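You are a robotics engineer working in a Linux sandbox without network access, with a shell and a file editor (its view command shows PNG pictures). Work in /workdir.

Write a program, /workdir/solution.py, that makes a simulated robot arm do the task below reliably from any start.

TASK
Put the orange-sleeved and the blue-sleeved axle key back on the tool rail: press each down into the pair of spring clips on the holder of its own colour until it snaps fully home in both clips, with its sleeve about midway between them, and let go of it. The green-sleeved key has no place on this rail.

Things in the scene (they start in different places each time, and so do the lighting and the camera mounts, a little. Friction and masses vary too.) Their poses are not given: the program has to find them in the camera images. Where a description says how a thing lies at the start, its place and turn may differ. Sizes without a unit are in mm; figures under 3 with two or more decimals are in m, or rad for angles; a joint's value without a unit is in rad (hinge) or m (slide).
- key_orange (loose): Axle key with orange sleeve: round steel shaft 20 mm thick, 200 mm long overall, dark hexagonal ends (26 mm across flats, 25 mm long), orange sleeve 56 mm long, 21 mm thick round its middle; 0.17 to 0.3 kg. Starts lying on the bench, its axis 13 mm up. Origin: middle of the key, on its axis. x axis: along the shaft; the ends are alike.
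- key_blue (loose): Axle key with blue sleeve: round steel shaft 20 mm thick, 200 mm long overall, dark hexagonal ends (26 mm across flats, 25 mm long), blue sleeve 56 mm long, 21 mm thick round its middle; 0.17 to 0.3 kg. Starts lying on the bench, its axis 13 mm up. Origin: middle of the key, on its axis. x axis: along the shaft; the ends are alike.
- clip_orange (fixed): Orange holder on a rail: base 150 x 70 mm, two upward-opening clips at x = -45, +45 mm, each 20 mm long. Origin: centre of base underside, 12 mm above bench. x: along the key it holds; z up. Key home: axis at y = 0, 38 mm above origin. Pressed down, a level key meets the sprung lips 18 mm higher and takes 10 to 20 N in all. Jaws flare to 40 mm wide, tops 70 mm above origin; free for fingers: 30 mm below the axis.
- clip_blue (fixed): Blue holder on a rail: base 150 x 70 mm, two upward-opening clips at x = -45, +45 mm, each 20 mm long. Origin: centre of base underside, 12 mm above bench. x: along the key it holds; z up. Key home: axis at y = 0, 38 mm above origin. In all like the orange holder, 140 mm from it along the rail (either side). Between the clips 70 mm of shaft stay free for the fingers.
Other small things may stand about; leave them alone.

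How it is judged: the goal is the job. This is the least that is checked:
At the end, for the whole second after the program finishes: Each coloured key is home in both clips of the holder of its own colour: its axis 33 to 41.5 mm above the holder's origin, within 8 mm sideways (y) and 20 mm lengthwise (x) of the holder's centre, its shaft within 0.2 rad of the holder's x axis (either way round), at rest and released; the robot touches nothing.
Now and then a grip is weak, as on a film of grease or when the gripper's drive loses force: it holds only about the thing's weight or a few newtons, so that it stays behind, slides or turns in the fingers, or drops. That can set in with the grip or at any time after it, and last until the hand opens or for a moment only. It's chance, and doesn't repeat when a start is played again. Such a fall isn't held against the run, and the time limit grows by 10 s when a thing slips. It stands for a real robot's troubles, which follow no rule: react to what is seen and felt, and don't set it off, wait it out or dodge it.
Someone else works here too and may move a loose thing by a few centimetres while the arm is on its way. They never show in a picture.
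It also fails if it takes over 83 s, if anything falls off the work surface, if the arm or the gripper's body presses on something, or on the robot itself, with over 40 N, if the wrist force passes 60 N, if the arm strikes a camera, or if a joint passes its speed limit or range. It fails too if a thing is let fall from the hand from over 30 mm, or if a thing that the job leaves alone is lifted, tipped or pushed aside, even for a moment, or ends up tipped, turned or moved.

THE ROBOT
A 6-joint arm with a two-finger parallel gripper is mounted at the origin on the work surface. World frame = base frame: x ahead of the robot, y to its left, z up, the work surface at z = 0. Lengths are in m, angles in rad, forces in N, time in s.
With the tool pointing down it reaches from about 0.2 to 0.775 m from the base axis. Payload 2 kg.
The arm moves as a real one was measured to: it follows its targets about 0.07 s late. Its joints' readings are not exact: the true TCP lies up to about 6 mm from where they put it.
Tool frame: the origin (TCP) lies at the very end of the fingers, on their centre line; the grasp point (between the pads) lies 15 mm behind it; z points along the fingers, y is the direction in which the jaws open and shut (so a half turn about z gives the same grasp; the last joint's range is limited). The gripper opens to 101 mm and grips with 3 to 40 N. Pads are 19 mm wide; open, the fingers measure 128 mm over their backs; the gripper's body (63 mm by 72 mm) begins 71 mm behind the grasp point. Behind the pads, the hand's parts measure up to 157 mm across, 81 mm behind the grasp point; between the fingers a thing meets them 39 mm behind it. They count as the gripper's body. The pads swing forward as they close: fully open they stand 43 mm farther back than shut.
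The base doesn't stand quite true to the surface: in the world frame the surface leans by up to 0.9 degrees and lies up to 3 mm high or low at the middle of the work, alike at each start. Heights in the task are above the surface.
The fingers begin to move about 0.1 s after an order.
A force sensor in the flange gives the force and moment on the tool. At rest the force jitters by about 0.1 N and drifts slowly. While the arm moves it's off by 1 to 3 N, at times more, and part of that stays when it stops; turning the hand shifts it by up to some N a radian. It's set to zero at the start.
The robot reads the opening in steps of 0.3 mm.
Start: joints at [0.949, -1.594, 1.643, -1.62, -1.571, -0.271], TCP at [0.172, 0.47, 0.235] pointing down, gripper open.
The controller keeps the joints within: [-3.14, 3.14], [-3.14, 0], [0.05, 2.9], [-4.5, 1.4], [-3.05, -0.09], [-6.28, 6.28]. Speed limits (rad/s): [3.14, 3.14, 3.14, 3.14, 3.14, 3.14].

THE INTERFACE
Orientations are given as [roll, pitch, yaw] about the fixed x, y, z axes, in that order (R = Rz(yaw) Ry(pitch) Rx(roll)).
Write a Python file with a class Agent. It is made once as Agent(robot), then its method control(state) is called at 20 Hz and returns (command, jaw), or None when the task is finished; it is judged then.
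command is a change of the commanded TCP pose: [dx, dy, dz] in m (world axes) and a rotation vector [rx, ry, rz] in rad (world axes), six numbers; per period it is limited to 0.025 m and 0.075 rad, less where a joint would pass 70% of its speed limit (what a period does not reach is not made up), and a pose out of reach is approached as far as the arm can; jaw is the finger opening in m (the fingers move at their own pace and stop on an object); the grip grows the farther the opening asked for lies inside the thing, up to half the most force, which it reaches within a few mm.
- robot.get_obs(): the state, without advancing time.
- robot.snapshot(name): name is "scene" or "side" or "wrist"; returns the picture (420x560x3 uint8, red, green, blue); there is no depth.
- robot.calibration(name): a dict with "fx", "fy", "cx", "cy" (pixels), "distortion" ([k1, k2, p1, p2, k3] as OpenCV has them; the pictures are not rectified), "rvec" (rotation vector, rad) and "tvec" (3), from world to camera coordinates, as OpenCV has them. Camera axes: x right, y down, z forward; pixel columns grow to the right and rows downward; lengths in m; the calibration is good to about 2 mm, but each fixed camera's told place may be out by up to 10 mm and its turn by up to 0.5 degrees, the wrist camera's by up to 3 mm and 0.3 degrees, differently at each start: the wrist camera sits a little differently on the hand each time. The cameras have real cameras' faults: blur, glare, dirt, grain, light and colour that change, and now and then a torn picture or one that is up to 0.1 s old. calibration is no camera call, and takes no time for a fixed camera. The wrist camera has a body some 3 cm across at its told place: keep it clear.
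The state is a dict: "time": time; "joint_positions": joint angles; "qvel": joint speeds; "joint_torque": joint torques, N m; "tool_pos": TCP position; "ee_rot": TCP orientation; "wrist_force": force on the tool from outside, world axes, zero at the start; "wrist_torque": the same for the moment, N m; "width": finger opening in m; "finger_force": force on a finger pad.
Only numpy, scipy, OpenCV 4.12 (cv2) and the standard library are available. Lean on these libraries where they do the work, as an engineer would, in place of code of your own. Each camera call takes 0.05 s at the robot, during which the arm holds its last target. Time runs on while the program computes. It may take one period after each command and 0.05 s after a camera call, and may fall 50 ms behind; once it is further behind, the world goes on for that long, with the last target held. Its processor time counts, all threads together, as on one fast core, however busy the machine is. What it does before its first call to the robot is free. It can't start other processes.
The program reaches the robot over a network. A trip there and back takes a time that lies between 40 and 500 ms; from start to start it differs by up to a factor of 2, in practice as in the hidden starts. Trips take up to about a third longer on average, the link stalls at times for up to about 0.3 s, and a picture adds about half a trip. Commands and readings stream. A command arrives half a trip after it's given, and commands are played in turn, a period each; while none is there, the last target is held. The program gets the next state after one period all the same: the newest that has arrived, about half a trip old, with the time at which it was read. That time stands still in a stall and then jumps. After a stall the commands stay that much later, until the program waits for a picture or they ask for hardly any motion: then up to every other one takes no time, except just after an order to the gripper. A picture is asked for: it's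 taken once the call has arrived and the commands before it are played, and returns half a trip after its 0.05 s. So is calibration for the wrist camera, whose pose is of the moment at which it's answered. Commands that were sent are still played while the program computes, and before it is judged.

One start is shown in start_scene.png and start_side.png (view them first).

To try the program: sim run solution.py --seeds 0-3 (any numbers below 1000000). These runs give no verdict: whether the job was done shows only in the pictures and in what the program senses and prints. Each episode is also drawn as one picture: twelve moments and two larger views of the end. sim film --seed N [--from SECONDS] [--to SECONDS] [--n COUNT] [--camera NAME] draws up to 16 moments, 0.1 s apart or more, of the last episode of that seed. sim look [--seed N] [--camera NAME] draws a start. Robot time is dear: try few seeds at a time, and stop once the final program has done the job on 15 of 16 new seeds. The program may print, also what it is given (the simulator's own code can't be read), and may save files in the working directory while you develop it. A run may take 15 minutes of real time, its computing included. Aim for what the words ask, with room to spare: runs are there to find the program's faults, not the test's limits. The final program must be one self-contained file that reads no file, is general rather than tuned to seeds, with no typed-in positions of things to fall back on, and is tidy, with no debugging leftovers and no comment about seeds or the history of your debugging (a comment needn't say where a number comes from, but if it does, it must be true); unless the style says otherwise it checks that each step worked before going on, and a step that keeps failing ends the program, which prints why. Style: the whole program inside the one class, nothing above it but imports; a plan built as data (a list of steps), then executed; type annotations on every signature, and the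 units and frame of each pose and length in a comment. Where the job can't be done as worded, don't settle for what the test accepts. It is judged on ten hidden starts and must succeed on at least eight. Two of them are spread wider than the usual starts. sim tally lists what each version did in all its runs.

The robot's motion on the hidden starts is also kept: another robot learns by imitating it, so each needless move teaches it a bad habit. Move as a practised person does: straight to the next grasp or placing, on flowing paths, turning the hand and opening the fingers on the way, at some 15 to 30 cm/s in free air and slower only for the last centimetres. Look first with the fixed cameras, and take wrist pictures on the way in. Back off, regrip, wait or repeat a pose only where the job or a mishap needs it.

```bash
cd /workdir; ls -la; sim --help; nproc; python3 -V
```

View /workdir/start_scene.png

View /workdir/start_side.png

```text
total 792
drwxr-xr-x  3 agent agent   4096 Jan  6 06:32 .
drwxr-xr-x 23 root  root    4096 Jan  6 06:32 ..
drwxr-xr-x  2 agent agent   4096 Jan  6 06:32 pics
-rw-r--r--  1 agent agent 463124 Jan  1  1970 start_scene.png
-rw-r--r--  1 agent agent 329747 Jan  1  1970 start_side.png
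usage: sim [-h] {run,look,film,tally} ...

positional arguments:
  {run,look,film,tally}

options:
  -h, --help            show this help message and exit
4
Python 3.13.15
```

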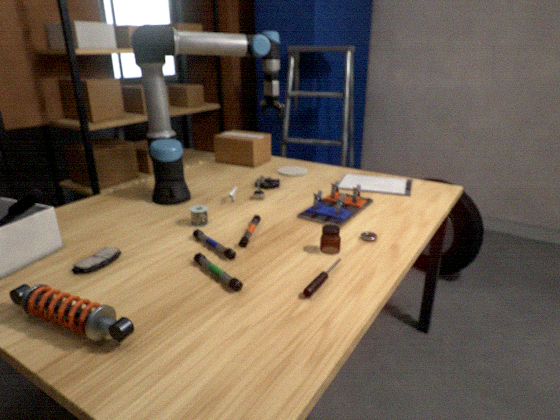

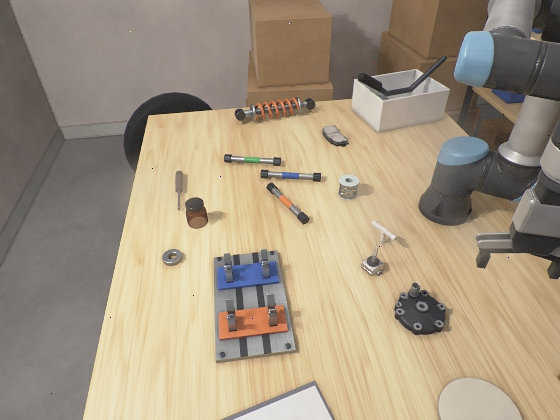

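```bash
cd /workdir; for c in run look film tally; do sim $c --help; done; ls pics; python3 -c "import cv2,scipy,numpy;print(cv2.__version__,scipy.__version__,numpy.__version__)"; pip list 2>/dev/null
```

```text
usage: sim run [-h] [--seeds SEEDS] [--film] program

positional arguments:
  program

options:
  -h, --help     show this help message and exit
  --seeds SEEDS
  --film
usage: sim look [-h] [--seed SEED] [--camera CAMERA]

options:
  -h, --help       show this help message and exit
  --seed SEED
  --camera CAMERA
usage: sim film [-h] [--seed SEED] [--from START] [--to STOP] [--n N]
                [--camera CAMERA]

options:
  -h, --help       show this help message and exit
  --seed SEED
  --from START
  --to STOP
  --n N
  --camera CAMERA
usage: sim tally [-h] [program]

positional arguments:
  program

options:
  -h, --help  show this help message and exit
4.12.0 1.16.1 2.3.5
```

```bash
cd /workdir; for s in 1 2 3; do sim look --seed $s; done; sim look --seed 1 --camera wrist; ls pics
```

```text
picture: /workdir/pics/look_1.png
picture: /workdir/pics/look_2.png
picture: /workdir/pics/look_3.png
picture: /workdir/pics/look_4.png
look_1.png
look_2.png
look_3.png
look_4.png
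```

View /workdir/pics/look_1.png

View /workdir/pics/look_4.png

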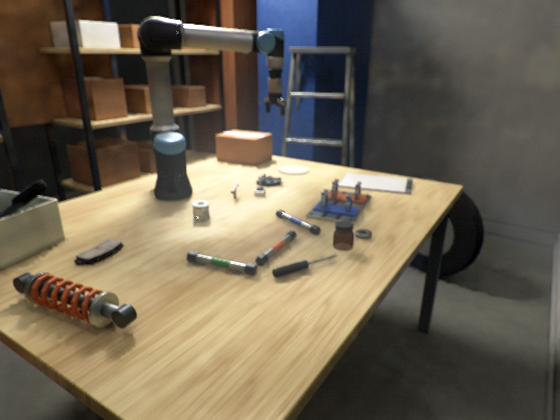

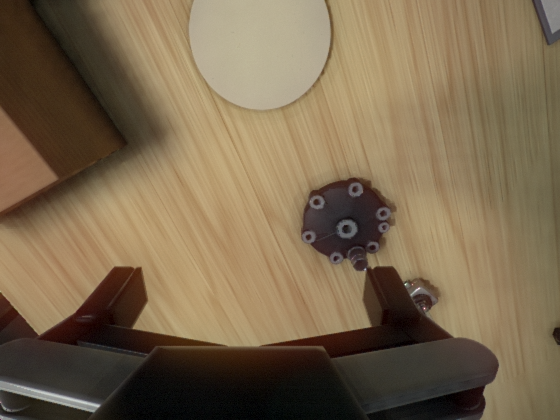

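```bash
cd /workdir; mkdir -p d dev; cat > dev/grab.py <<'E'
import numpy as np, pickle, time, os, glob
class Agent:
    def __init__(s, robot):
        s.r=robot
    def control(s, st):
        out={'st':st}
        for c in ['scene','side','wrist']:
            t0=s.r.get_obs()['time']
            out[c]=s.r.snapshot(c); t1=s.r.get_obs()['time']; out['cal_'+c]=s.r.calibration(c)
            print(c,t0,t1,s.r.get_obs()['time'])
        n=len(glob.glob('/workdir/d/g_*.pkl'))
        pickle.dump(out,open('/workdir/d/g_%d_%d.pkl'%(time.time()*1000,os.getpid()),'wb'))
        print(st, {k:v for k,v in out.items() if k.startswith('cal')})
        return None
E
time sim run dev/grab.py --seeds 0-1; ls d pics
```

```text
seed 0: ran (1.87 s)
  peaks (forces smoothed over 0.04 s; joint_speed as a share of its limit): {'wrist_N': 0.02, 'joint_speed': 0.0}
  printed:
    scene 0.0 0.1167 0.1167
    side 0.1167 0.2667 0.2667
    wrist 0.2667 0.45 0.5417
    {'time': 0.0, 'joint_positions': array([ 0.948696, -1.5939  ,  1.643424, -1.6203  , -1.5708  , -0.27132 ]), 'qvel': array([ 1.12422977e-03, -5.24050260e-04, -2.38793237e-03, -6.37081912e-04,
           -1.99999820e-03,  8.78191683e-05]), 'joint_torque': array([ 3.17496339e-01, -2.19580780e+01, -2.24950918e+01, -2.39028025e+00,
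            5.92001756e-03,  1.70063816e-03]), 'tool_pos': array([0.17180924, 0.46953889, 0.23498207]), 'ee_rot': array([-3.14159074e+00,  2.05676309e-05,  1.22001600e+00]), 'wrist_force': array([0., 0., 0.]), 'wrist_torque': array([-6.89360063e-05, -9.69951632e-04,  5.86733829e-04]), 'finger_force': 0.0, 'width': 0.100804} {'cal_scene': {'fx': 403.15333333333336, 'fy': 403.27583333333337, 'cx': 281.72249999999997, 'cy': 209.98416666666665, 'distortion': array([0., 0., 0., 0., 0.]), 'rvec': array([ 1.88997642,  0.57681636, -0.36449999]), 'tvec': array([-0.43394151, -0.06785756,  1.62630035])}, 'cal_side': {'fx': 405.2241666666667, 'fy': 405.0491666666667, 'cx': 279.6808333333333, 'cy': 214.36499999999998, 'distortion': array([-7.390e-03, -5.318e-02, -5.800e-04,  2.000e-05,  3.621e-02]), 'rvec': array([ 0.10140873,  2.80953241, -1.30971118]), 'tvec': array([0.52542163, 0.01404601, 1.19528167])}, 'cal_wrist': {'fx': 338.4325, 'fy': 338.0125, 'cx': 282.92125000000004, 'cy': 212.86875, 'distortion': array([-0.05493,  0.06503,  0.00039,  0.0004 , -0.02088]), 'rvec': array([-2.69496438,  0.47878091,  0.09936734]), 'tvec': array([-0.01124166,  0.37881565,  0.60945121])}}
seed 1: ran (1.87 s)
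  peaks (forces smoothed over 0.04 s; joint_speed as a share of its limit): {'wrist_N': 0.02, 'joint_speed': 0.0}
  printed:
    scene 0.0 0.125 0.125
    side 0.125 0.2833 0.2833
    wrist 0.2833 0.45 0.5333
    {'time': 0.0, 'joint_positions': array([ 0.948708, -1.5939  ,  1.6434  , -1.620312, -1.5708  , -0.271296]), 'qvel': array([-0.00029411,  0.00047578, -0.00208543,  0.00013118,  0.00194679,
            0.00187744]), 'joint_torque': array([ 3.18431166e-01, -2.19637309e+01, -2.24929582e+01, -2.38964006e+00,
            1.06836857e-02,  3.99070756e-03]), 'tool_pos': array([0.17181087, 0.46955109, 0.23499507]), 'ee_rot': array([ 3.14158491e+00, -1.41156018e-05,  1.22000400e+00]), 'wrist_force': array([0., 0., 0.]), 'wrist_torque': array([0.01124229, 0.00749443, 0.00423622]), 'finger_force': 0.0, 'width': 0.100804} {'cal_scene': {'fx': 403.15333333333336, 'fy': 403.27583333333337, 'cx': 281.72249999999997, 'cy': 209.98416666666665, 'distortion': array([0., 0., 0., 0., 0.]), 'rvec': array([ 1.86378424,  0.56966128, -0.36096276]), 'tvec': array([-0.43582423, -0.07311494,  1.63038904])}, 'cal_side': {'fx': 405.2241666666667, 'fy': 405.0491666666667, 'cx': 279.6808333333333, 'cy': 214.36499999999998, 'distortion': array([-7.390e-03, -5.318e-02, -5.800e-04,  2.000e-05,  3.621e-02]), 'rvec': array([ 0.17196684,  2.82516581, -1.31117137]), 'tvec': array([ 0.51992814, -0.01363791,  1.21784821])}, 'cal_wrist': {'fx': 338.4325, 'fy': 338.0125, 'cx': 282.92125000000004, 'cy': 212.86875, 'distortion': array([-0.05493,  0.06503,  0.00039,  0.0004 , -0.02088]), 'rvec': array([-2.69496452,  0.47878079,  0.09936727]), 'tvec': array([-0.01124173,  0.37881599,  0.60945023])}}
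2 run
d:
g_1799217221840_1128.pkl
g_1799217222586_1125.pkl

pics:
look_1.png
look_2.png
look_3.png
look_4.png

real	0m4.967s
user	0m0.031s
sys	0m0.005s
```

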